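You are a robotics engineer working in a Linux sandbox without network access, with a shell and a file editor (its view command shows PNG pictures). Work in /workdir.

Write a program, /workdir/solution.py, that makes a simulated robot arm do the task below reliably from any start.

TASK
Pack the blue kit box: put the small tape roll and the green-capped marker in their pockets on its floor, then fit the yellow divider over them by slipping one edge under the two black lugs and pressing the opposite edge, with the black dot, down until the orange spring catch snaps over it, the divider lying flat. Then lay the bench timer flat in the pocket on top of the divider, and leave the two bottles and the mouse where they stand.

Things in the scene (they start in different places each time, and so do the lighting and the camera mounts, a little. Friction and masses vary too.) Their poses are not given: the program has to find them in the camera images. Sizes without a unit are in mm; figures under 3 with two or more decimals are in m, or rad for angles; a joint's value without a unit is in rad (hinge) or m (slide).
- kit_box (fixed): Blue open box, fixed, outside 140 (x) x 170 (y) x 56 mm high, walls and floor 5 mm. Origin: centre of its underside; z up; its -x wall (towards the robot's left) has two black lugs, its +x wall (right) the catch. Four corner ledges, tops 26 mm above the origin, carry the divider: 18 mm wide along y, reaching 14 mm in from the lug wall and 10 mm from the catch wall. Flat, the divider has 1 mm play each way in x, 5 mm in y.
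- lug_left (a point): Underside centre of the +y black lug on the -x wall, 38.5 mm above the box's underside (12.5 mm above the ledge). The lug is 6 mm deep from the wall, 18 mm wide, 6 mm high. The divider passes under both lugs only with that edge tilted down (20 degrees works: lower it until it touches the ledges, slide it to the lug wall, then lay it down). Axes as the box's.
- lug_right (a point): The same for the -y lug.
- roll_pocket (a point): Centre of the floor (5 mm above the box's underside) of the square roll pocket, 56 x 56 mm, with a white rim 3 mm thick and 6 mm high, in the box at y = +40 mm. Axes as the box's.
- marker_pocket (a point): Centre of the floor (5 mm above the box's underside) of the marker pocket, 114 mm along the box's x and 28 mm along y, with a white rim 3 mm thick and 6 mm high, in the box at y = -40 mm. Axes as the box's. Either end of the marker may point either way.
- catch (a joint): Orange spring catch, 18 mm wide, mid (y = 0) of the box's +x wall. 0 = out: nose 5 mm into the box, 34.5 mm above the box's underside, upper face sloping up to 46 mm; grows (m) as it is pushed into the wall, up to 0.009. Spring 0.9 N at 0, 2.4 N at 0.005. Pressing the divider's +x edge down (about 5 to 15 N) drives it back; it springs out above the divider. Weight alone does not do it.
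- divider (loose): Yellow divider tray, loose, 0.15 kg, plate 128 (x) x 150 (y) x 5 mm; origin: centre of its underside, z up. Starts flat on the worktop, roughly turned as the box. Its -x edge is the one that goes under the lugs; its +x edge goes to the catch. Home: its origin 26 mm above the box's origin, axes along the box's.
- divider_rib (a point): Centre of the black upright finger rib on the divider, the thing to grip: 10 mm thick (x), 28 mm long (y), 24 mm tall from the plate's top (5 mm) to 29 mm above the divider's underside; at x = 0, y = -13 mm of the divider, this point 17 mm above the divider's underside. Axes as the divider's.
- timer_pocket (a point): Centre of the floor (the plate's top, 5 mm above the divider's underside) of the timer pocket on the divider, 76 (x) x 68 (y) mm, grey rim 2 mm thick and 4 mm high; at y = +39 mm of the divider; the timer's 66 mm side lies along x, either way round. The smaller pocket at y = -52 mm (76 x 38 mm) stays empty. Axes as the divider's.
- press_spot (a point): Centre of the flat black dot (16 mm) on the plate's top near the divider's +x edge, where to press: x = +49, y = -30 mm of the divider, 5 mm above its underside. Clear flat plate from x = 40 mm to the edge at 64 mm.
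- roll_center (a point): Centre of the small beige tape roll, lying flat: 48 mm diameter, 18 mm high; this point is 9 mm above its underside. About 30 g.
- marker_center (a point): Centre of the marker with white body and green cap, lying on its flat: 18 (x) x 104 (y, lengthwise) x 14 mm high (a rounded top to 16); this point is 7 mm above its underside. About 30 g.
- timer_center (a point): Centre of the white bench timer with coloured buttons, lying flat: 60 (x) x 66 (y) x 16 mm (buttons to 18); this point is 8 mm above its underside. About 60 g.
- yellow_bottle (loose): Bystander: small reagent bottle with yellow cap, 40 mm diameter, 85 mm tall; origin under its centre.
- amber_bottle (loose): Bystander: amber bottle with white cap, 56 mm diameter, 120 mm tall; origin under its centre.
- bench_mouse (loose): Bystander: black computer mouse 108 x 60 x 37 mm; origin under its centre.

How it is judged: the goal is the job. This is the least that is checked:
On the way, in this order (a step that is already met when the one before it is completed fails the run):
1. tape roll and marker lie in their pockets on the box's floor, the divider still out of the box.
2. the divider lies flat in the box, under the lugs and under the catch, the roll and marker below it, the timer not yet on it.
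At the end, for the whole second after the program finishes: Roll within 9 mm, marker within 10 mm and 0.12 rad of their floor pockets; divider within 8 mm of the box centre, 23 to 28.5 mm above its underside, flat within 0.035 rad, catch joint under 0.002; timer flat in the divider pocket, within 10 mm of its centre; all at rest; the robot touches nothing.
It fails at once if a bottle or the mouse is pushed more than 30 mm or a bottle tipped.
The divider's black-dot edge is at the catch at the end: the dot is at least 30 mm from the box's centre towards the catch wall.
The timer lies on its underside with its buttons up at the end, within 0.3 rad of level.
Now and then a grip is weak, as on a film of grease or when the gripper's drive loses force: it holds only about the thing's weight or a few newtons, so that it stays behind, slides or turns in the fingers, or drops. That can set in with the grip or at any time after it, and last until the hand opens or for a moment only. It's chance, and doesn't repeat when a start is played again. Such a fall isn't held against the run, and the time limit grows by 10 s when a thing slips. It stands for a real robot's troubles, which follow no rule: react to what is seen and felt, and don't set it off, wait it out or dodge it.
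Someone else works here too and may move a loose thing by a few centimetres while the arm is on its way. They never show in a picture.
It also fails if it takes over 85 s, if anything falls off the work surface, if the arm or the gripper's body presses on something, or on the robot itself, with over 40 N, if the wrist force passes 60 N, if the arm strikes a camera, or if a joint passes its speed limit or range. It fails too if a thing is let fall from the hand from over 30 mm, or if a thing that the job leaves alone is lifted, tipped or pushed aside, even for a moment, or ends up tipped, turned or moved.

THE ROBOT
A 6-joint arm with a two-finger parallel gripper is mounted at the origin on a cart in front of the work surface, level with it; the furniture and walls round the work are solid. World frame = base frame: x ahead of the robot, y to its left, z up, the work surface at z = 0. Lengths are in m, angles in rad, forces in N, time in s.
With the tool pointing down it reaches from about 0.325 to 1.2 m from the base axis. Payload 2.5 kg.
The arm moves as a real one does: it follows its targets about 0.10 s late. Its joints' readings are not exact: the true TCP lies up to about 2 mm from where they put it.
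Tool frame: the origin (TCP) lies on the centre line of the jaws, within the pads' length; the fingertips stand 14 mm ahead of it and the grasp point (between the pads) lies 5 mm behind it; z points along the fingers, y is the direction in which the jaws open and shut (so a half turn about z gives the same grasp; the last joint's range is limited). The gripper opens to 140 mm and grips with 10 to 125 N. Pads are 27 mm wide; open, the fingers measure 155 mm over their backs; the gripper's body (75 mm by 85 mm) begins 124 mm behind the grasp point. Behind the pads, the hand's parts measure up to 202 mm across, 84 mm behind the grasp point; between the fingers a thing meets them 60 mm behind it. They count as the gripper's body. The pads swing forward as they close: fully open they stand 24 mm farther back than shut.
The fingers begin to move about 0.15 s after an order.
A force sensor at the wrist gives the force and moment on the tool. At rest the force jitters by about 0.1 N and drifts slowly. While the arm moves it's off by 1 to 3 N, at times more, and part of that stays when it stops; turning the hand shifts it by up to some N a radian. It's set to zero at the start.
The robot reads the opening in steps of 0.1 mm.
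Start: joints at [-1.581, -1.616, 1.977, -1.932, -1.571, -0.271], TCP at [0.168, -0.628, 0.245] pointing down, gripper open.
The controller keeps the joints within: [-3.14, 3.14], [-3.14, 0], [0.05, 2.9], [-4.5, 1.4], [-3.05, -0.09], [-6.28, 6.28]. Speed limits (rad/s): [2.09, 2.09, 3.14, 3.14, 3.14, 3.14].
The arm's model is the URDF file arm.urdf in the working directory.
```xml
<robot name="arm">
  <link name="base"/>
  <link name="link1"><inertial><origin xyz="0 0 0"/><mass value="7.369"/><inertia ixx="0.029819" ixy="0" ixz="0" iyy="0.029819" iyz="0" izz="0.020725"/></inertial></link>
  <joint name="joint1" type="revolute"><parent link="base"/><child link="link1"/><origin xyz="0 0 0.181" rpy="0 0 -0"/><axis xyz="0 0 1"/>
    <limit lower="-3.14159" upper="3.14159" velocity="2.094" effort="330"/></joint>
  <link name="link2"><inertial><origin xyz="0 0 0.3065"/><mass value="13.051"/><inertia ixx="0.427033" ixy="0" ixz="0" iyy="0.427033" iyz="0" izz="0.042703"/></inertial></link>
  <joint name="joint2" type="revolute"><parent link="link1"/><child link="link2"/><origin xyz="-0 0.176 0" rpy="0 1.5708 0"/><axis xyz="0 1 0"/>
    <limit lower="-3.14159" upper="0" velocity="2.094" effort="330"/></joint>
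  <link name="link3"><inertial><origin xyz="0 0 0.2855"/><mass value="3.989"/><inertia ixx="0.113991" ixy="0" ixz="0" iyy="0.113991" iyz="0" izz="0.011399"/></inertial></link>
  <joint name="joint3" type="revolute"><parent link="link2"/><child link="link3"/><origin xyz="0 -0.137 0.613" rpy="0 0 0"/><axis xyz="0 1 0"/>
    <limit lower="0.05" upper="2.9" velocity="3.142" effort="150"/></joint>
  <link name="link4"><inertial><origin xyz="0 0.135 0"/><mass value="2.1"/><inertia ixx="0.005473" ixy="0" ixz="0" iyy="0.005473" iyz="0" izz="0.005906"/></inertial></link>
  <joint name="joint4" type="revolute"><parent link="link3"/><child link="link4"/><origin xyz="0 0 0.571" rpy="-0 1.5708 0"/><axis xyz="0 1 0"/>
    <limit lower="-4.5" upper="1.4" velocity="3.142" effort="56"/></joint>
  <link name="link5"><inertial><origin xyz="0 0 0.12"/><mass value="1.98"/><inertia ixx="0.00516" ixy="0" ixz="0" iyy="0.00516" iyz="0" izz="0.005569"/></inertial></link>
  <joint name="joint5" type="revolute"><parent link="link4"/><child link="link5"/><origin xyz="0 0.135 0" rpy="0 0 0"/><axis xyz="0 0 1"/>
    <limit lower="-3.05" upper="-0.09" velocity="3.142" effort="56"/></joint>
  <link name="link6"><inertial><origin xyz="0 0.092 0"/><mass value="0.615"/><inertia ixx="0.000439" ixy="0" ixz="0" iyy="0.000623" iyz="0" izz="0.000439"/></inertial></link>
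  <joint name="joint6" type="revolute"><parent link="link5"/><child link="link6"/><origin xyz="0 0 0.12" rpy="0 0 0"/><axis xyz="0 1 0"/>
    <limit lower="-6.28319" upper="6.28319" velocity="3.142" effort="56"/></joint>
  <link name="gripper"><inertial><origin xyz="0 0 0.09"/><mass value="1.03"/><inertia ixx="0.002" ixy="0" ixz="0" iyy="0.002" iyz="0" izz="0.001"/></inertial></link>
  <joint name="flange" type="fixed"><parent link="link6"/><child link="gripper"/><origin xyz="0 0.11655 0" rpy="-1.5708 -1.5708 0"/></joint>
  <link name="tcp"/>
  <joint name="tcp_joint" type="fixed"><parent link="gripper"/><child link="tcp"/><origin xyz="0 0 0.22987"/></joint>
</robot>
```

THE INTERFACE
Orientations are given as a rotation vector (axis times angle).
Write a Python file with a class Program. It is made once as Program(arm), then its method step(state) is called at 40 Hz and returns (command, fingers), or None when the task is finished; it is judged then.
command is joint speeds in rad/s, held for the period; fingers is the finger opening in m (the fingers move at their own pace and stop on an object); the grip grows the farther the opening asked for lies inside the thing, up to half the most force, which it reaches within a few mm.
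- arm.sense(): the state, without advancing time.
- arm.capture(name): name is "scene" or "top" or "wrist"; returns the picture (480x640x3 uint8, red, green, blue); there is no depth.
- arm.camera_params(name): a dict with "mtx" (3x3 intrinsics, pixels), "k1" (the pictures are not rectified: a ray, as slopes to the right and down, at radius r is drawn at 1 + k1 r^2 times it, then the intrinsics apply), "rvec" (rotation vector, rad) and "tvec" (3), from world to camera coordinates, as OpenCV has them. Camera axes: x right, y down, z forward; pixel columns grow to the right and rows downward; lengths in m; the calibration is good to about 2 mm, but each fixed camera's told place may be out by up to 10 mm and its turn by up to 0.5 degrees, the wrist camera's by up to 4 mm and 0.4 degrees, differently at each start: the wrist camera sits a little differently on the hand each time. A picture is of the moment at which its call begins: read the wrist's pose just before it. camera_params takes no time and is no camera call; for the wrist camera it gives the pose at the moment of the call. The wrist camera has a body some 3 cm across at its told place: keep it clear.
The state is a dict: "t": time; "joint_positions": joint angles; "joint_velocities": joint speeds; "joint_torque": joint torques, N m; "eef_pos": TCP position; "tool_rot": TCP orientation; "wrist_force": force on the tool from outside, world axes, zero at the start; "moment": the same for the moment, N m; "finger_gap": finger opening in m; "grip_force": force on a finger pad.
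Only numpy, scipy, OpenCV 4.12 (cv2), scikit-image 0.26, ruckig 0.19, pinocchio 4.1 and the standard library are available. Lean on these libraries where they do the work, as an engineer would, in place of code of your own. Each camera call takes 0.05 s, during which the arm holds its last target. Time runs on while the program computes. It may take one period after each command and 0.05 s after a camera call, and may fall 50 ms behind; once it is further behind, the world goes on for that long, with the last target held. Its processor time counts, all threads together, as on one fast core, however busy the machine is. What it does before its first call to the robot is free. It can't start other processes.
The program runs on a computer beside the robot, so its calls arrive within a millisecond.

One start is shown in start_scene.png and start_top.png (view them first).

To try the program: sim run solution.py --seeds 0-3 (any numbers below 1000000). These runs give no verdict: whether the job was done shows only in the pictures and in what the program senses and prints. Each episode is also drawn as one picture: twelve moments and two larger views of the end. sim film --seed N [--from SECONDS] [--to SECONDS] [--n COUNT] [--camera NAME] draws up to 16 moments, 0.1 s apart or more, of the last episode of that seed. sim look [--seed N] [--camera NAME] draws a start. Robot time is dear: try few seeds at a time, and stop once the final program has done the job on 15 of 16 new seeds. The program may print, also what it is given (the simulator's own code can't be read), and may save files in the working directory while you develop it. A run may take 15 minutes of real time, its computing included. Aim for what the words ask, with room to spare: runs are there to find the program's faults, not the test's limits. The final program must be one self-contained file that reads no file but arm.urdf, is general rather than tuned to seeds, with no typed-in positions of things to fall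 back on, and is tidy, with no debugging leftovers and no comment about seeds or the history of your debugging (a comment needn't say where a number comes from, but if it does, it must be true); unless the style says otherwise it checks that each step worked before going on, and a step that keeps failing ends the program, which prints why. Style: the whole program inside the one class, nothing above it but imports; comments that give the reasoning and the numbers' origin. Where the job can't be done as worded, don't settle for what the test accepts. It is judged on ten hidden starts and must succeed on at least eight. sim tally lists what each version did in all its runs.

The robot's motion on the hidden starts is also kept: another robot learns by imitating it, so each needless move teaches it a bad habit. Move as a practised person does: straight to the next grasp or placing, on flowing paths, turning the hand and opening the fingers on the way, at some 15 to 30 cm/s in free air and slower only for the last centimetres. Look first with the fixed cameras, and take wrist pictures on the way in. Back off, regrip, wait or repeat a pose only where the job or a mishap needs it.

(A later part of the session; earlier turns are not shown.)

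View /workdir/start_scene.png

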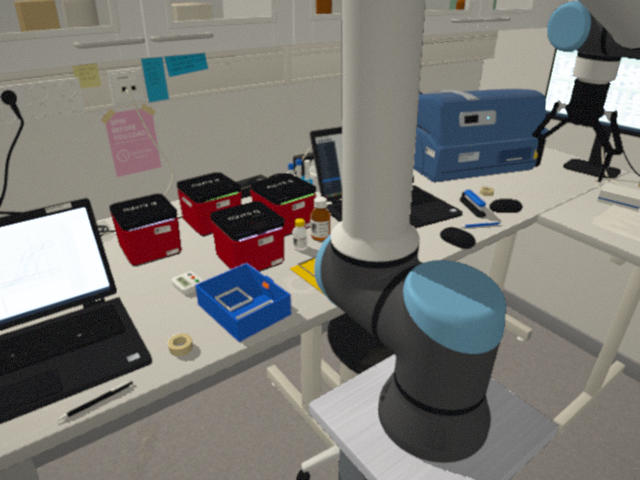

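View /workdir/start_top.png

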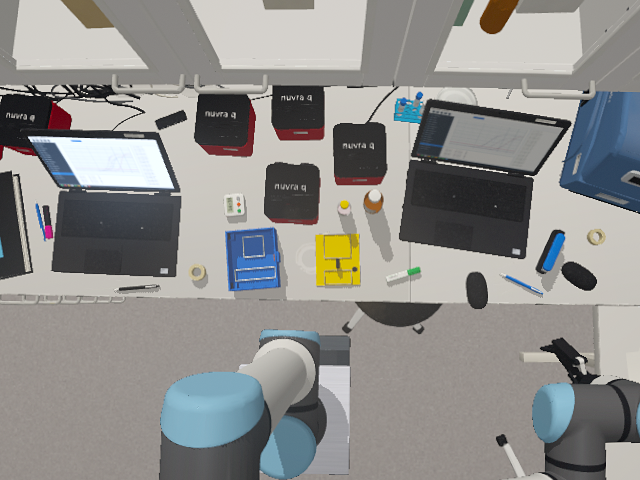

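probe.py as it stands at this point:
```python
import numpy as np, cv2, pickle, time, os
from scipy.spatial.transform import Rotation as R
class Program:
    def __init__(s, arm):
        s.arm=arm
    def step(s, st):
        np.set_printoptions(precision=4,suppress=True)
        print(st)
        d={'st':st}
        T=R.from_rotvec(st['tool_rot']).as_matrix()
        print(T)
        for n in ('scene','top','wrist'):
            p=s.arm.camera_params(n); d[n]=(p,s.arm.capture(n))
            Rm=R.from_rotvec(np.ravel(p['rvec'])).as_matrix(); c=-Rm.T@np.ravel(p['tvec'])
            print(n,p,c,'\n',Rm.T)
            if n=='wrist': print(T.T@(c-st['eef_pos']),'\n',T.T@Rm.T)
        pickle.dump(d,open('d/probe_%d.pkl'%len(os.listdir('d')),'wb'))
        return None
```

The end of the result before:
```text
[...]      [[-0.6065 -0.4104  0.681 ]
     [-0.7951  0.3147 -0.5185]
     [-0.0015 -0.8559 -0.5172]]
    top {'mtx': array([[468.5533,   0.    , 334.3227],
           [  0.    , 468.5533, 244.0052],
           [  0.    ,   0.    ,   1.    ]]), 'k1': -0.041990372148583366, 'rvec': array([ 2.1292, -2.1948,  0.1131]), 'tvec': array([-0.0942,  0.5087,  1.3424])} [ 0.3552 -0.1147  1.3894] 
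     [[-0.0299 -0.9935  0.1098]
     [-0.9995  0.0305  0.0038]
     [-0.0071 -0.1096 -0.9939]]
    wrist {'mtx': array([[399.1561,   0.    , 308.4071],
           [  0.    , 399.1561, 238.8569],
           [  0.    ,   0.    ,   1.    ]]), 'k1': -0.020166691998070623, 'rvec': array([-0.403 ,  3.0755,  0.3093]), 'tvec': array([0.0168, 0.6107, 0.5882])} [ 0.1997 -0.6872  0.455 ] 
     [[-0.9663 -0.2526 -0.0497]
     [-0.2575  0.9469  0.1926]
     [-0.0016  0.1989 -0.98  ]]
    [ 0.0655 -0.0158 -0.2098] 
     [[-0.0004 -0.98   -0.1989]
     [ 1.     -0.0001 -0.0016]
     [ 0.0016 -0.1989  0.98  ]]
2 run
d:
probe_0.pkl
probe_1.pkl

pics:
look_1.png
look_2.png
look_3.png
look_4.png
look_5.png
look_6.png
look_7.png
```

```bash
cd /workdir; cat > u.py <<'E'
import numpy as np, cv2, pickle
from scipy.spatial.transform import Rotation as R
def proj(p,X):
    Rm=R.from_rotvec(np.ravel(p['rvec'])).as_matrix()
    c=X@Rm.T+np.ravel(p['tvec']); s=c[...,:2]/c[...,2:]
    s=s*(1+p['k1']*(s**2).sum(-1,keepdims=True)); K=p['mtx']
    return s*K[0,0]+K[:2,2]
def ortho(p,im,z=0,x=(0.3,1.0),y=(-.75,.55),res=.001):
    xs=np.arange(x[1],x[0],-res); ys=np.arange(y[1],y[0],-res)
    X=np.stack(np.broadcast_arrays(xs[:,None],ys[None],z),-1)
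    uv=proj(p,X).astype(np.float32)
    o=cv2.remap(im,uv[...,0],uv[...,1],cv2.INTER_CUBIC)[...,::-1].copy()
    for v in np.arange(-1,1.5,.1):
        r=int(round((x[1]-v)/res)); c=int(round((y[1]-v)/res))
        if 0<=r<o.shape[0]: o[r,::4]=(0,0,255); cv2.putText(o,'%.1f'%v,(0,r),0,.5,(0,0,255))
        if 0<=c<o.shape[1]: o[::4,c]=(0,0,255); cv2.putText(o,'%.1f'%v,(c,15),0,.5,(0,0,255))
    return o
E
python3 -c "
from u import *
d=pickle.load(open('d/probe_0.pkl','rb'))
cv2.imwrite('m.png',ortho(*d['top']))
cv2.imwrite('m2.png',cv2.resize(d['scene'][1][150:400,80:480,::-1],None,fx=3,fy=3,interpolation=cv2.INTER_CUBIC))"
```

View /workdir/m.png

View /workdir/m2.png

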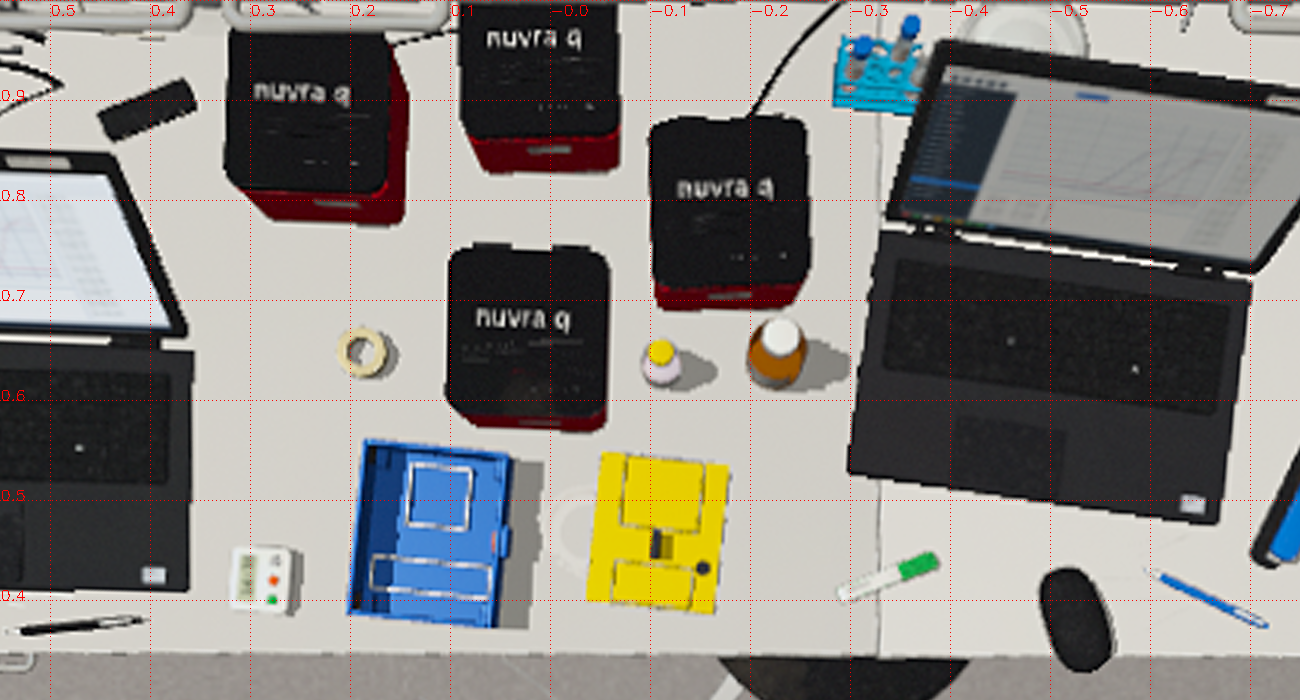

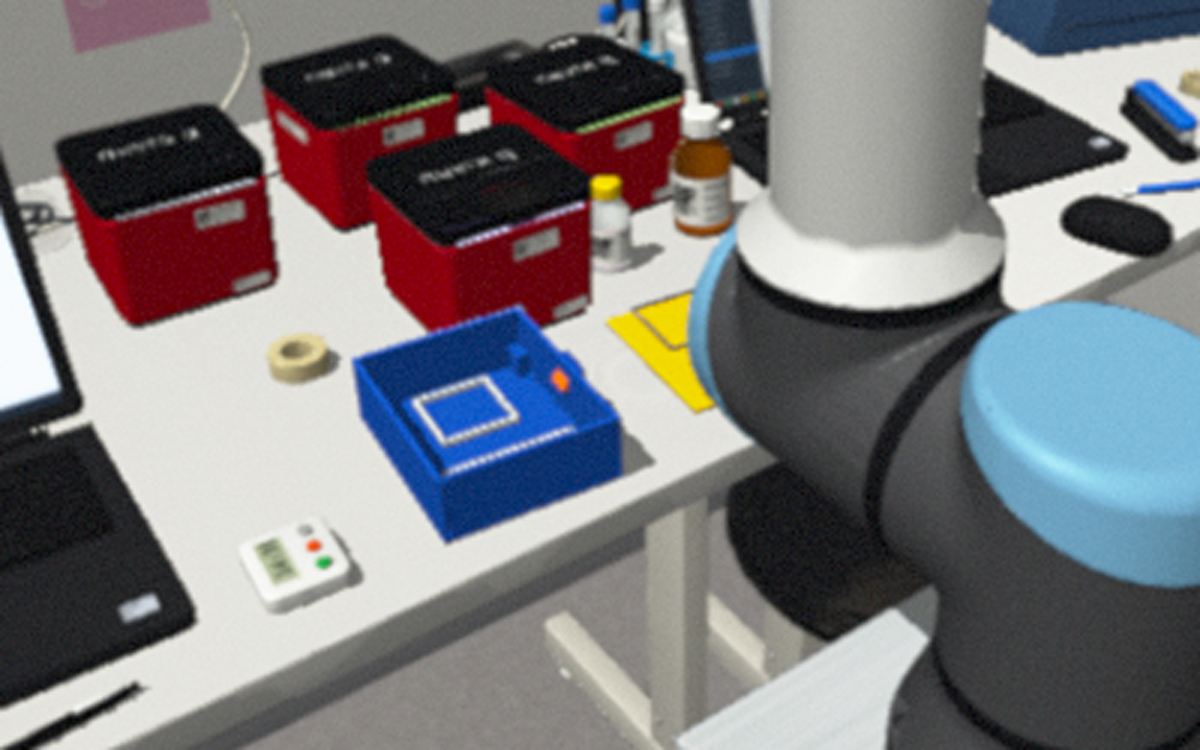

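```bash
cd /workdir; rm d/*; cat > probe.py <<'E'
import numpy as np, cv2, pickle, time, os
class Program:
    def __init__(s, arm):
        s.arm=arm
    def step(s, st):
        d={'st':st}
        for n in ('wrist','top','scene'):
            p=s.arm.camera_params(n); d[n]=(p,s.arm.capture(n))
        pickle.dump(d,open('d/start_%.4f.pkl'%abs(d['top'][0]['tvec'][0]),'wb')); print(abs(d['top'][0]['tvec'][0]))
        return None
E
sim run probe.py --seeds 0-11 | grep -v -e peaks -e printed
cat > probe2.py <<'E'
import numpy as np, cv2, pickle, pinocchio as pin, ruckig
from scipy.spatial.transform import Rotation as R
class Program:
    DT=.025
    def __init__(s, arm):
        s.arm=arm; s.m=pin.buildModelFromUrdf('arm.urdf'); s.d=s.m.createData(); s.f=s.m.getFrameId('tcp')
        s.g=None; s.log=[]; s.pics=[]
    def rot(s,p): return R.from_euler('ZX',[p[3],p[4]+np.pi]).as_matrix()
    def step(s, st):
        s.st=st
        if s.g is None:
            s.q=st['joint_positions'].copy(); T=R.from_rotvec(st['tool_rot']).as_matrix()
            s.otg=ruckig.Ruckig(5,s.DT); s.i=ruckig.InputParameter(5); s.o=ruckig.OutputParameter(5)
            s.i.current_position=[*st['eef_pos'],np.arctan2(T[1,0],T[0,0]),0]; s.i.target_position=s.i.current_position
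            s.i.max_velocity=[.25,.25,.25,1.5,1]; s.i.max_acceleration=[.8,.8,.8,4,3]; s.i.max_jerk=[6,6,6,30,20]
            s.fing=.14; s.g=s.job(); s.done=True
        try: next(s.g)
        except StopIteration:
            pickle.dump((s.log,s.pics),open('d/fly.pkl','wb')); return None
        s.done=s.otg.update(s.i,s.o)==ruckig.Result.Finished; s.o.pass_to_input(s.i)
        p=np.array(s.o.new_position); q=s.q.copy()
        for _ in range(2):
            J=pin.computeFrameJacobian(s.m,s.d,q,s.f,pin.LOCAL_WORLD_ALIGNED); M=pin.updateFramePlacement(s.m,s.d,s.f)
            pin.framesForwardKinematics(s.m,s.d,q); M=s.d.oMf[s.f]
            q+=np.linalg.solve(J,np.r_[p[:3]-M.translation,pin.log3(s.rot(p)@M.rotation.T)])
        v=(q-s.q)/s.DT; s.q=q; s.log.append((st,p,q,s.fing))
        return v,s.fing
    def pic(s,tag):
        p=s.arm.camera_params('wrist'); st=s.arm.sense(); s.pics.append((tag,p,st,s.arm.capture('wrist')))
    def go(s,p,tag=None,mid=None):
        s.i.target_position=list(p); yield
        n=0
        while not s.done:
            n+=1
            if n==mid: s.pic('moving')
            yield
        for _ in range(10): yield
        if tag: s.pic(tag)
    def job(s):
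        h=-np.pi/2
        s.pic('start'); s.fing=.05
        yield from s.go([.42,-.34,.13,h,0],'marker',mid=45)
        yield from s.go([.42,-.34,.06,h,0],'marker')
        yield from s.go([.43,-.11,.12,h,0],'div',mid=20)
        yield from s.go([.43,.12,.10,h,0],'box',mid=24)
        s.fing=.09
        yield from s.go([.42,.29,.10,h,0],'timer')
        yield from s.go([.42,.29,.05,h,0],'timer')
        yield from s.go([.5,.2,.15,h,0],'roll')
        yield from s.go([.645,.19,.14,h,0],'roll')
        yield from s.go([.5,.2,.15,h,0])
        s.fing=.048
        yield from s.go([.5,.12,.10,0,0],'box')
        s.fing=.04
        yield from s.go([.46,-.11,.08,0,0],'div')
        s.fing=0
        yield from s.go([.46,-.24,.08,0,0],'shut')
        yield from s.go([.46,-.24,.025,0,0],'shut')
        s.i.max_velocity=[.25,.25,.015,1.5,1]; f0=s.st['wrist_force'][2]
        s.i.target_position=[.46,-.24,0.005,0,0]
        yield
        while s.st['wrist_force'][2]-f0<4 and not s.done: yield
        s.i.target_position=s.i.current_position
        for _ in range(20): yield
        s.i.max_velocity=[.25,.25,.25,1.5,1]
        yield from s.go([.46,-.24,.06,0,0])
E
sim run probe2.py --seeds 2
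```

```text
seed 0: ran (1.45 s)
    0.09813108840599344
seed 1: ran (1.45 s)
    0.10138809145840534
seed 2: ran (1.45 s)
    0.09415214465854951
seed 3: ran (1.45 s)
    0.10819651169875148
seed 4: ran (1.45 s)
    0.1006060733204941
seed 5: ran (1.45 s)
    0.10275452402787559
seed 6: ran (1.45 s)
    0.13463908497239443
seed 7: ran (1.45 s)
    0.12832453576672362
seed 8: ran (1.45 s)
    0.10906312079644022
seed 9: ran (1.45 s)
    0.09729758887852727
seed 10: ran (1.45 s)
    0.11497748010395303
seed 11: ran (1.45 s)
    0.11417398618704037
12 run
seed 2: stopped at 19.48 s: the force at the wrist passed 60 N (19.48 s)
  peaks (forces smoothed over 0.04 s; joint_speed as a share of its limit): {'wrist_N': 63.07, 'joint_speed': 0.51}; upsets: ['roll was moved 19 mm at 9.5 s']
seed 2 drawn, picture: /workdir/pics/film_15_2.png
1 run
```

View /workdir/pics/film_15_2.png

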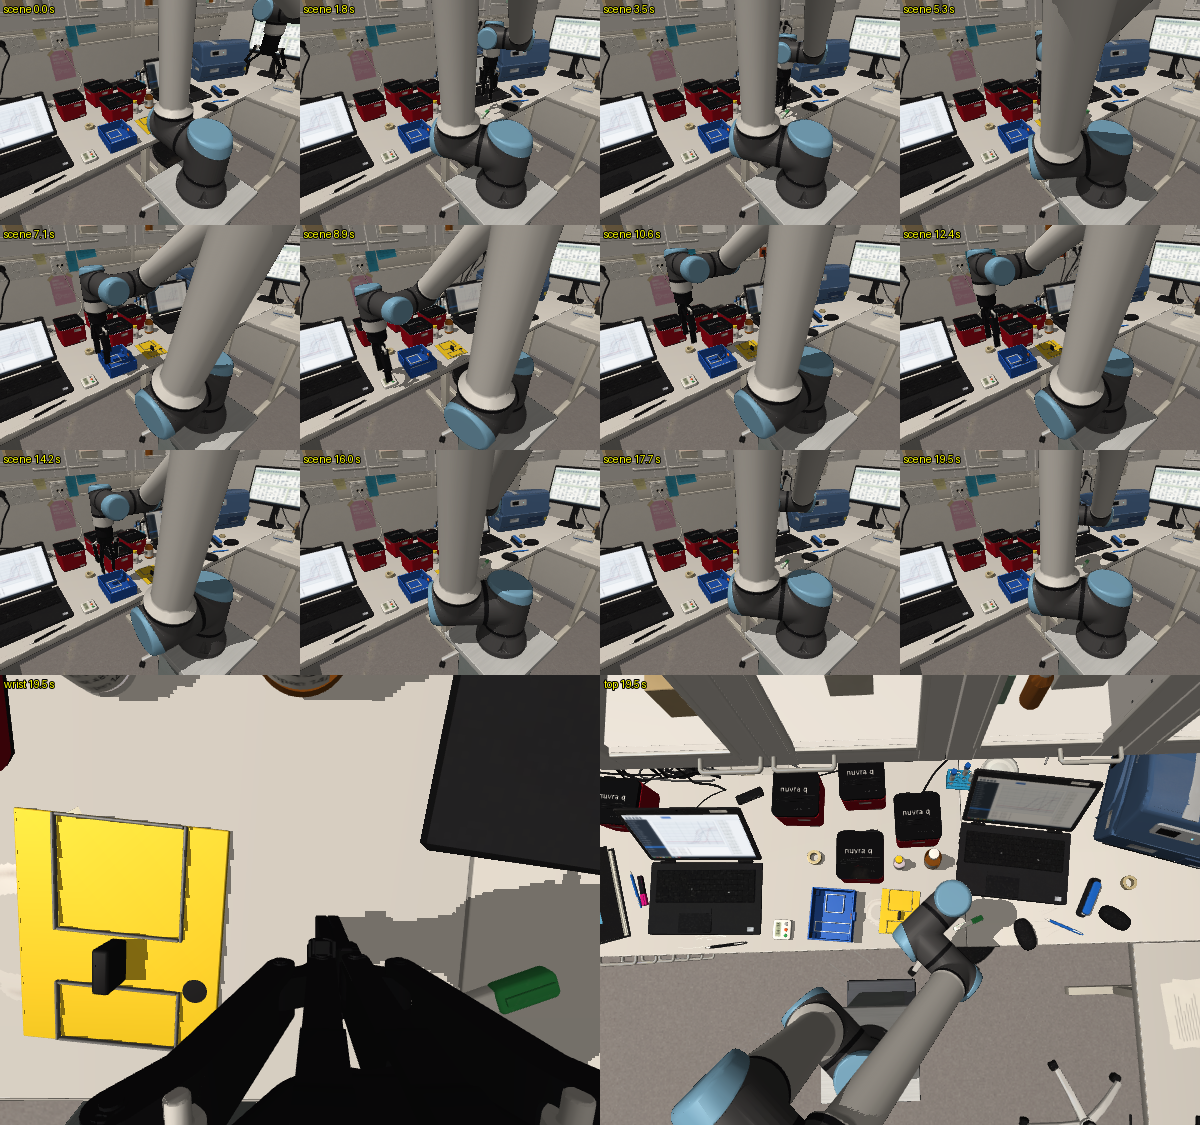

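```bash
cd /workdir; python3 - <<'E'
s=open('probe2.py').read()
s=s.replace("[.46,-.24,.025,0,0],'shut')","[.46,-.24,.019,0,0],'shut'); pickle.dump((s.log,s.pics),open('d/fly.pkl','wb'))").replace(".25,.25,.015",".25,.25,.004").replace("f0<4","f0<2")
open('probe2.py','w').write(s)
E
sim run probe2.py --seeds 2
python3 - <<'E'
from u import *
log,pics=pickle.load(open('d/fly.pkl','rb'))
np.set_printoptions(precision=4,suppress=True,linewidth=200)
for st,p,q,f in log[-75:-25]: print('%.3f'%st['t'],p[2].round(5),st['eef_pos'],st['wrist_force'])
for st,p,q,f in log[:200:3]: print('%.3f'%st['t'],p[:3],st['eef_pos']-p[:3],st['wrist_force'],st['finger_gap'])
print([p[0] for p in pics])
ims=[p[3][...,::-1] for p in pics]
while len(ims)%9: ims.append(ims[0]*0)
for k in range(len(ims)//9): cv2.imwrite(f'm{k}.png',np.vstack([np.hstack(ims[9*k+i:9*k+i+3]) for i in (0,3,6)]))
E
```

View /workdir/m0.png

View /workdir/m1.png

```text
seed 2: ran (22.62 s)
  peaks (forces smoothed over 0.04 s; joint_speed as a share of its limit): {'wrist_N': 23.73, 'joint_speed': 0.51}; upsets: ['roll was moved 19 mm at 9.5 s']
seed 2 drawn, picture: /workdir/pics/film_16_2.png
1 run
19.450 0.0156 [ 0.46   -0.24    0.0161] [-0.1745  2.0817  0.004 ]
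19.475 0.0155 [ 0.46  -0.24   0.016] [-0.2334  2.009   0.0806]
19.500 0.0154 [ 0.46   -0.24    0.0159] [-0.046   1.9405 -0.1602]
19.525 0.0153 [ 0.46   -0.24    0.0158] [-0.2274  1.9648  0.0135]
19.550 0.0152 [ 0.46   -0.24    0.0157] [-0.365   2.0015 -0.0464]
19.575 0.0151 [ 0.46   -0.24    0.0156] [-0.4697  2.0872 -0.2024]
19.600 0.015 [ 0.46   -0.24    0.0155] [-0.5452  1.8838  0.0506]
19.625 0.0149 [ 0.46   -0.24    0.0154] [-0.5764  1.752  -0.2052]
19.650 0.0148 [ 0.46   -0.24    0.0153] [-0.3053  1.9078 -0.0505]
19.675 0.0147 [ 0.46   -0.24    0.0152] [-0.5275  1.8194  0.016 ]
19.700 0.0146 [ 0.46   -0.24    0.0151] [-0.5318  1.8232 -0.0159]
19.725 0.0145 [ 0.46  -0.24   0.015] [-0.4943  1.5682  0.2129]
19.750 0.0144 [ 0.46   -0.24    0.0149] [-0.5337  1.8661  0.1397]
19.775 0.0143 [ 0.46   -0.24    0.0148] [-0.1827  1.8157  0.2166]
19.800 0.0142 [ 0.46   -0.24    0.0147] [-0.4157  1.8986  0.3229]
19.825 0.0141 [ 0.46   -0.24    0.0146] [-0.3355  1.927   0.2042]
19.850 0.014 [ 0.46   -0.24    0.0145] [-0.5543  1.5965 -0.0097]
19.875 0.0139 [ 0.46   -0.24    0.0144] [-0.527   2.0955  0.085 ]
19.900 0.0138 [ 0.46   -0.24    0.0143] [-0.7322  2.1319  0.5378]
19.925 0.01372 [ 0.46   -0.24    0.0142] [-3.336   4.081   7.7985]
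19.950 0.01372 [ 0.46   -0.2401  0.0142] [-5.1509  6.1662 14.0063]
19.975 0.01378 [ 0.46   -0.2401  0.0141] [-7.2646  7.6986 19.2922]
20.000 0.0138 [ 0.4601 -0.2401  0.0141] [-8.6154  9.0309 22.3936]
20.025 0.0138 [ 0.4601 -0.2401  0.0141] [-8.9714  9.4636 23.2159]
20.050 0.0138 [ 0.4601 -0.2401  0.0141] [-8.6673  8.9979 22.0111]
20.075 0.0138 [ 0.4601 -0.2401  0.0142] [-8.1757  8.745  20.6557]
20.100 0.0138 [ 0.4601 -0.2401  0.0142] [-8.1     8.5451 19.9213]
20.125 0.0138 [ 0.4601 -0.2401  0.0142] [-7.9201  8.3622 19.6   ]
20.150 0.0138 [ 0.4601 -0.2401  0.0142] [-7.8391  8.3195 19.3538]
20.175 0.0138 [ 0.4601 -0.2401  0.0142] [-7.9576  8.284  19.4089]
20.200 0.0138 [ 0.4601 -0.2401  0.0142] [-7.9308  8.3484 19.4999]
20.225 0.0138 [ 0.4601 -0.2401  0.0142] [-7.7964  8.5324 19.3287]
20.250 0.0138 [ 0.4601 -0.2401  0.0142] [-7.7899  8.3072 19.5859]
20.275 0.0138 [ 0.4601 -0.2401  0.0142] [-7.8817  8.2697 19.4213]
20.300 0.0138 [ 0.4601 -0.2401  0.0142] [-8.0084  8.2288 19.4335]
20.325 0.0138 [ 0.4601 -0.2401  0.0142] [-7.8566  8.3066 19.4568]
20.350 0.0138 [ 0.4601 -0.2401  0.0142] [-7.9408  8.2279 19.4193]
20.375 0.0138 [ 0.4601 -0.2401  0.0142] [-7.8343  8.2622 19.2073]
20.400 0.0138 [ 0.4601 -0.2401  0.0142] [-7.867   8.3926 19.5325]
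20.425 0.01382 [ 0.4601 -0.2401  0.0142] [-7.8746  8.4    19.6021]
20.450 0.01393 [ 0.4601 -0.2401  0.0142] [-7.9442  8.2986 19.3269]
20.475 0.01423 [ 0.4601 -0.2401  0.0142] [-7.782   8.1792 19.2348]
20.500 0.0148 [ 0.4601 -0.2401  0.0142] [-7.2046  7.8656 17.4172]
20.525 0.01576 [ 0.46   -0.2401  0.0142] [-5.3025  6.2869 11.4782]
20.550 0.01717 [ 0.46   -0.24    0.0143] [-1.1501  2.9573  0.9007]
20.575 0.01909 [ 0.46   -0.24    0.0145] [-0.5147  1.9838 -1.3486]
20.600 0.0215 [ 0.4599 -0.2399  0.015 ] [-0.1021  2.3856 -0.9492]
20.625 0.02435 [ 0.4599 -0.2399  0.0158] [-0.7901  2.3668 -1.466 ]
20.650 0.02754 [ 0.4598 -0.2398  0.017 ] [-0.3277  2.9835 -1.0383]
20.675 0.03097 [ 0.4598 -0.2398  0.0186] [-0.2341  2.709  -1.3201]
0.000 [ 0.1676 -0.628   0.2452] [-0. -0.  0.] [0. 0. 0.] 0.139956
0.125 [ 0.1686 -0.627   0.2442] [-0.001 -0.001  0.001] [-0.172   0.117   0.1802] 0.139956
0.200 [ 0.1729 -0.6227  0.2402] [-0.0047 -0.0048  0.0045] [-1.0015 -0.4815  0.381 ] 0.139956
0.275 [ 0.1816 -0.614   0.2341] [-0.0108 -0.011   0.0082] [-1.2819 -2.3883  0.7572] 0.123933
0.350 [ 0.1946 -0.6007  0.2277] [-0.0173 -0.0178  0.0095] [-2.7749 -2.1188 -0.4402] 0.105185
0.425 [ 0.21   -0.5837  0.2214] [-0.022  -0.024   0.0098] [-2.1822 -2.2652 -1.9996] 0.086437
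0.500 [ 0.2258 -0.565   0.215 ] [-0.0237 -0.0277  0.0098] [-0.2332 -1.7885 -0.4674] 0.067689
0.575 [ 0.2415 -0.5463  0.2087] [-0.0241 -0.0288  0.0098] [0.4285 0.51   0.8962] 0.050903000000000004
0.650 [ 0.2573 -0.5275  0.2023] [-0.0241 -0.029   0.0098] [-1.6598  1.4829  0.3539] 0.050031000000000006
0.725 [ 0.273  -0.5088  0.196 ] [-0.024  -0.029   0.0098] [-0.3419 -0.8958  0.8259] 0.050031000000000006
0.800 [ 0.2888 -0.49    0.1896] [-0.024  -0.029   0.0098] [-0.7333 -0.4739  2.6592] 0.050031000000000006
0.875 [ 0.3045 -0.4713  0.1833] [-0.024  -0.029   0.0098] [ 2.3741 -1.0398  1.0271] 0.050031000000000006
0.950 [ 0.3203 -0.4525  0.1769] [-0.024  -0.029   0.0098] [-0.3936 -0.4417  0.4324] 0.050031000000000006
1.025 [ 0.336  -0.4338  0.1706] [-0.024  -0.029   0.0098] [ 0.3251 -0.6542  1.3308] 0.050031000000000006
1.100 [ 0.3517 -0.415   0.1642] [-0.024  -0.029   0.0098] [ 0.2798 -0.8878  0.8623] 0.050031000000000006
1.175 [ 0.3675 -0.3963  0.1579] [-0.024  -0.029   0.0098] [-1.7412 -1.3555 -0.303 ] 0.050031000000000006
1.300 [ 0.3832 -0.3779  0.1515] [-0.0204 -0.024   0.0082] [-1.6095 -4.3949  0.1676] 0.050031000000000006
1.375 [ 0.3981 -0.362   0.1452] [-0.0223 -0.0252  0.0096] [-0.9264 -2.5768 -1.4037] 0.050031000000000006
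1.450 [ 0.4096 -0.3504  0.1388] [-0.0193 -0.0206  0.0098] [ 0.5259  0.8968 -2.1639] 0.050031000000000006
1.525 [ 0.4168 -0.3432  0.1332] [-0.0136 -0.0139  0.0091] [ 1.8744  0.9976 -2.3068] 0.050031000000000006
1.600 [ 0.4196 -0.3404  0.1304] [-0.0071 -0.0071  0.0059] [ 1.3045  1.9327 -0.9248] 0.050031000000000006
1.675 [ 0.42 -0.34  0.13] [-0.0025 -0.0022  0.0021] [ 0.8747  0.6002 -1.028 ] 0.050031000000000006
1.750 [ 0.42 -0.34  0.13] [-0.0006 -0.0002  0.0003] [ 0.0446 -0.5551 -0.7145] 0.050031000000000006
1.825 [ 0.42 -0.34  0.13] [-0.0001  0.0001 -0.    ] [-0.2083 -0.5262 -0.4   ] 0.050031000000000006
1.900 [ 0.42 -0.34  0.13] [-0.      0.0001 -0.    ] [-0.3007 -0.6181 -0.0012] 0.050031000000000006
2.025 [ 0.42   -0.34    0.1299] [0.     0.     0.0001] [-0.13   -0.5011 -0.1651] 0.050031000000000006
2.100 [ 0.42  -0.34   0.128] [ 0.     -0.      0.0019] [-0.1949 -0.7231 -0.0094] 0.050031000000000006
2.175 [ 0.42   -0.34    0.1223] [ 0.0001 -0.0001  0.0067] [-0.1895 -0.1055  0.8146] 0.050031000000000006
2.250 [ 0.42   -0.34    0.1121] [ 0.0002 -0.0003  0.0131] [-1.1706 -0.9062  1.4909] 0.050031000000000006
2.325 [ 0.42   -0.34    0.0988] [ 0.0002 -0.0003  0.0186] [-0.0823 -0.0284  0.6562] 0.050031000000000006
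2.400 [ 0.42   -0.34    0.0847] [ 0.0002 -0.0003  0.0211] [-1.6205  0.0794  1.101 ] 0.050031000000000006
2.475 [ 0.42   -0.34    0.0726] [ 0.0002 -0.0002  0.0198] [-1.2321 -0.9888 -0.2959] 0.050031000000000006
2.550 [ 0.42   -0.34    0.0644] [ 0.     -0.      0.0148] [-1.2919 -0.876   0.0984] 0.050031000000000006
2.625 [ 0.42   -0.34    0.0607] [-0.0001  0.0002  0.0083] [-0.2405 -0.9768 -0.9467] 0.050031000000000006
2.700 [ 0.42 -0.34  0.06] [-0.0002  0.0003  0.0029] [-0.5918 -0.8235 -0.9063] 0.050031000000000006
2.775 [ 0.42 -0.34  0.06] [-0.0002  0.0003  0.0005] [-0.0201  0.2239 -0.8587] 0.050031000000000006
2.850 [ 0.42 -0.34  0.06] [-0.0001  0.0001 -0.    ] [-0.3535 -0.3026 -0.098 ] 0.050031000000000006
2.925 [ 0.42 -0.34  0.06] [-0.  0. -0.] [-0.3569 -0.2153 -0.0722] 0.050031000000000006
3.000 [ 0.42 -0.34  0.06] [-0. -0. -0.] [-0.1106 -0.4501  0.125 ] 0.050031000000000006
3.125 [ 0.4205 -0.339   0.061 ] [-0.0005 -0.001  -0.001 ] [-0.3137 -0.5739 -0.232 ] 0.050031000000000006
3.200 [ 0.4211 -0.3347  0.0642] [-0.0008 -0.0047 -0.0037] [-0.5389 -1.3799 -0.2713] 0.050031000000000006
3.275 [ 0.4217 -0.326   0.068 ] [-0.0009 -0.0107 -0.0054] [-0.2704 -1.7013 -1.2775] 0.050031000000000006
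3.350 [ 0.4222 -0.3127  0.0718] [-0.0009 -0.0176 -0.0058] [ 0.7009 -2.8813  0.7205] 0.050031000000000006
3.425 [ 0.4228 -0.2956  0.0756] [-0.0008 -0.0239 -0.0058] [-0.9536 -2.0785  0.3278] 0.050031000000000006
3.500 [ 0.4234 -0.277   0.0794] [-0.0008 -0.0276 -0.0058] [-0.3926 -1.0675  0.4681] 0.050031000000000006
3.625 [ 0.424  -0.2582  0.0833] [-0.0005 -0.0191 -0.0038] [-0.5789  0.9976  0.6027] 0.050031000000000006
3.700 [ 0.4246 -0.2395  0.0871] [-0.0007 -0.0262 -0.0052] [-0.0547 -3.6033  0.2234] 0.050031000000000006
3.775 [ 0.4251 -0.2207  0.0909] [-0.0007 -0.0284 -0.0057] [-1.7252  0.395   0.3463] 0.050031000000000006
3.850 [ 0.4257 -0.202   0.0947] [-0.0007 -0.0288 -0.0058] [-1.1828 -0.6926  2.3694] 0.050031000000000006
3.925 [ 0.4263 -0.1832  0.0985] [-0.0007 -0.0289 -0.0058] [0.2435 0.7043 1.0753] 0.050031000000000006
4.000 [ 0.4269 -0.1645  0.1023] [-0.0007 -0.0289 -0.0058] [ 0.9163  1.1919 -0.3121] 0.050031000000000006
4.075 [ 0.4275 -0.1462  0.1061] [-0.0007 -0.0284 -0.0058] [ 1.7064 -1.402  -1.3041] 0.050031000000000006
4.150 [ 0.428  -0.1307  0.1099] [-0.0007 -0.0254 -0.0058] [-1.9072  0.1979  0.3904] 0.050031000000000006
4.225 [ 0.4286 -0.1195  0.1137] [-0.0008 -0.0198 -0.0058] [-0.2931  0.813  -0.0293] 0.050031000000000006
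4.300 [ 0.4292 -0.1128  0.1174] [-0.0008 -0.0131 -0.0058] [ 0.675   1.0712 -0.2192] 0.050031000000000006
4.375 [ 0.4298 -0.1103  0.1197] [-0.0009 -0.0065 -0.0043] [-1.4726  0.52    0.1476] 0.050031000000000006
4.450 [ 0.43 -0.11  0.12] [-0.0005 -0.0021 -0.0016] [-0.1089  1.1471  0.524 ] 0.050031000000000006
4.525 [ 0.43 -0.11  0.12] [-0.     -0.0005 -0.0002] [-0.6537 -0.066   0.5951] 0.050031000000000006
4.600 [ 0.43 -0.11  0.12] [ 0.0001 -0.0001  0.    ] [-0.1429 -0.4597  0.3415] 0.050031000000000006
4.675 [ 0.43 -0.11  0.12] [0. 0. 0.] [-0.216  -0.602   0.3321] 0.050031000000000006
4.800 [ 0.43   -0.1099  0.1199] [ 0.     -0.0001  0.0001] [-0.1799 -0.5512  0.2186] 0.050031000000000006
4.875 [ 0.43   -0.108   0.1188] [ 0.     -0.0019  0.0011] [ 0.1198 -0.9998  0.3756] 0.050031000000000006
4.950 [ 0.43   -0.1023  0.1176] [ 0.0001 -0.0066  0.0017] [-0.3053 -1.3987 -0.1894] 0.050031000000000006
5.025 [ 0.43   -0.092   0.1165] [ 0.0001 -0.013   0.0019] [-0.404  -2.0353 -0.7255] 0.050031000000000006
5.100 [ 0.43   -0.0773  0.1153] [ 0.0001 -0.0198  0.0019] [ 0.8283 -2.9416 -1.5787] 0.050031000000000006
5.175 [ 0.43   -0.0595  0.1141] [ 0.0001 -0.0254  0.0019] [-0.4557 -2.6043 -1.1004] 0.050031000000000006
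5.250 [ 0.43   -0.0407  0.1129] [ 0.0002 -0.0281  0.0019] [ 1.0287 -0.5232  0.1784] 0.050031000000000006
['start', 'moving', 'marker', 'marker', 'moving', 'div', 'moving', 'box', 'timer', 'timer', 'roll', 'roll', 'box', 'div', 'shut', 'shut']
```

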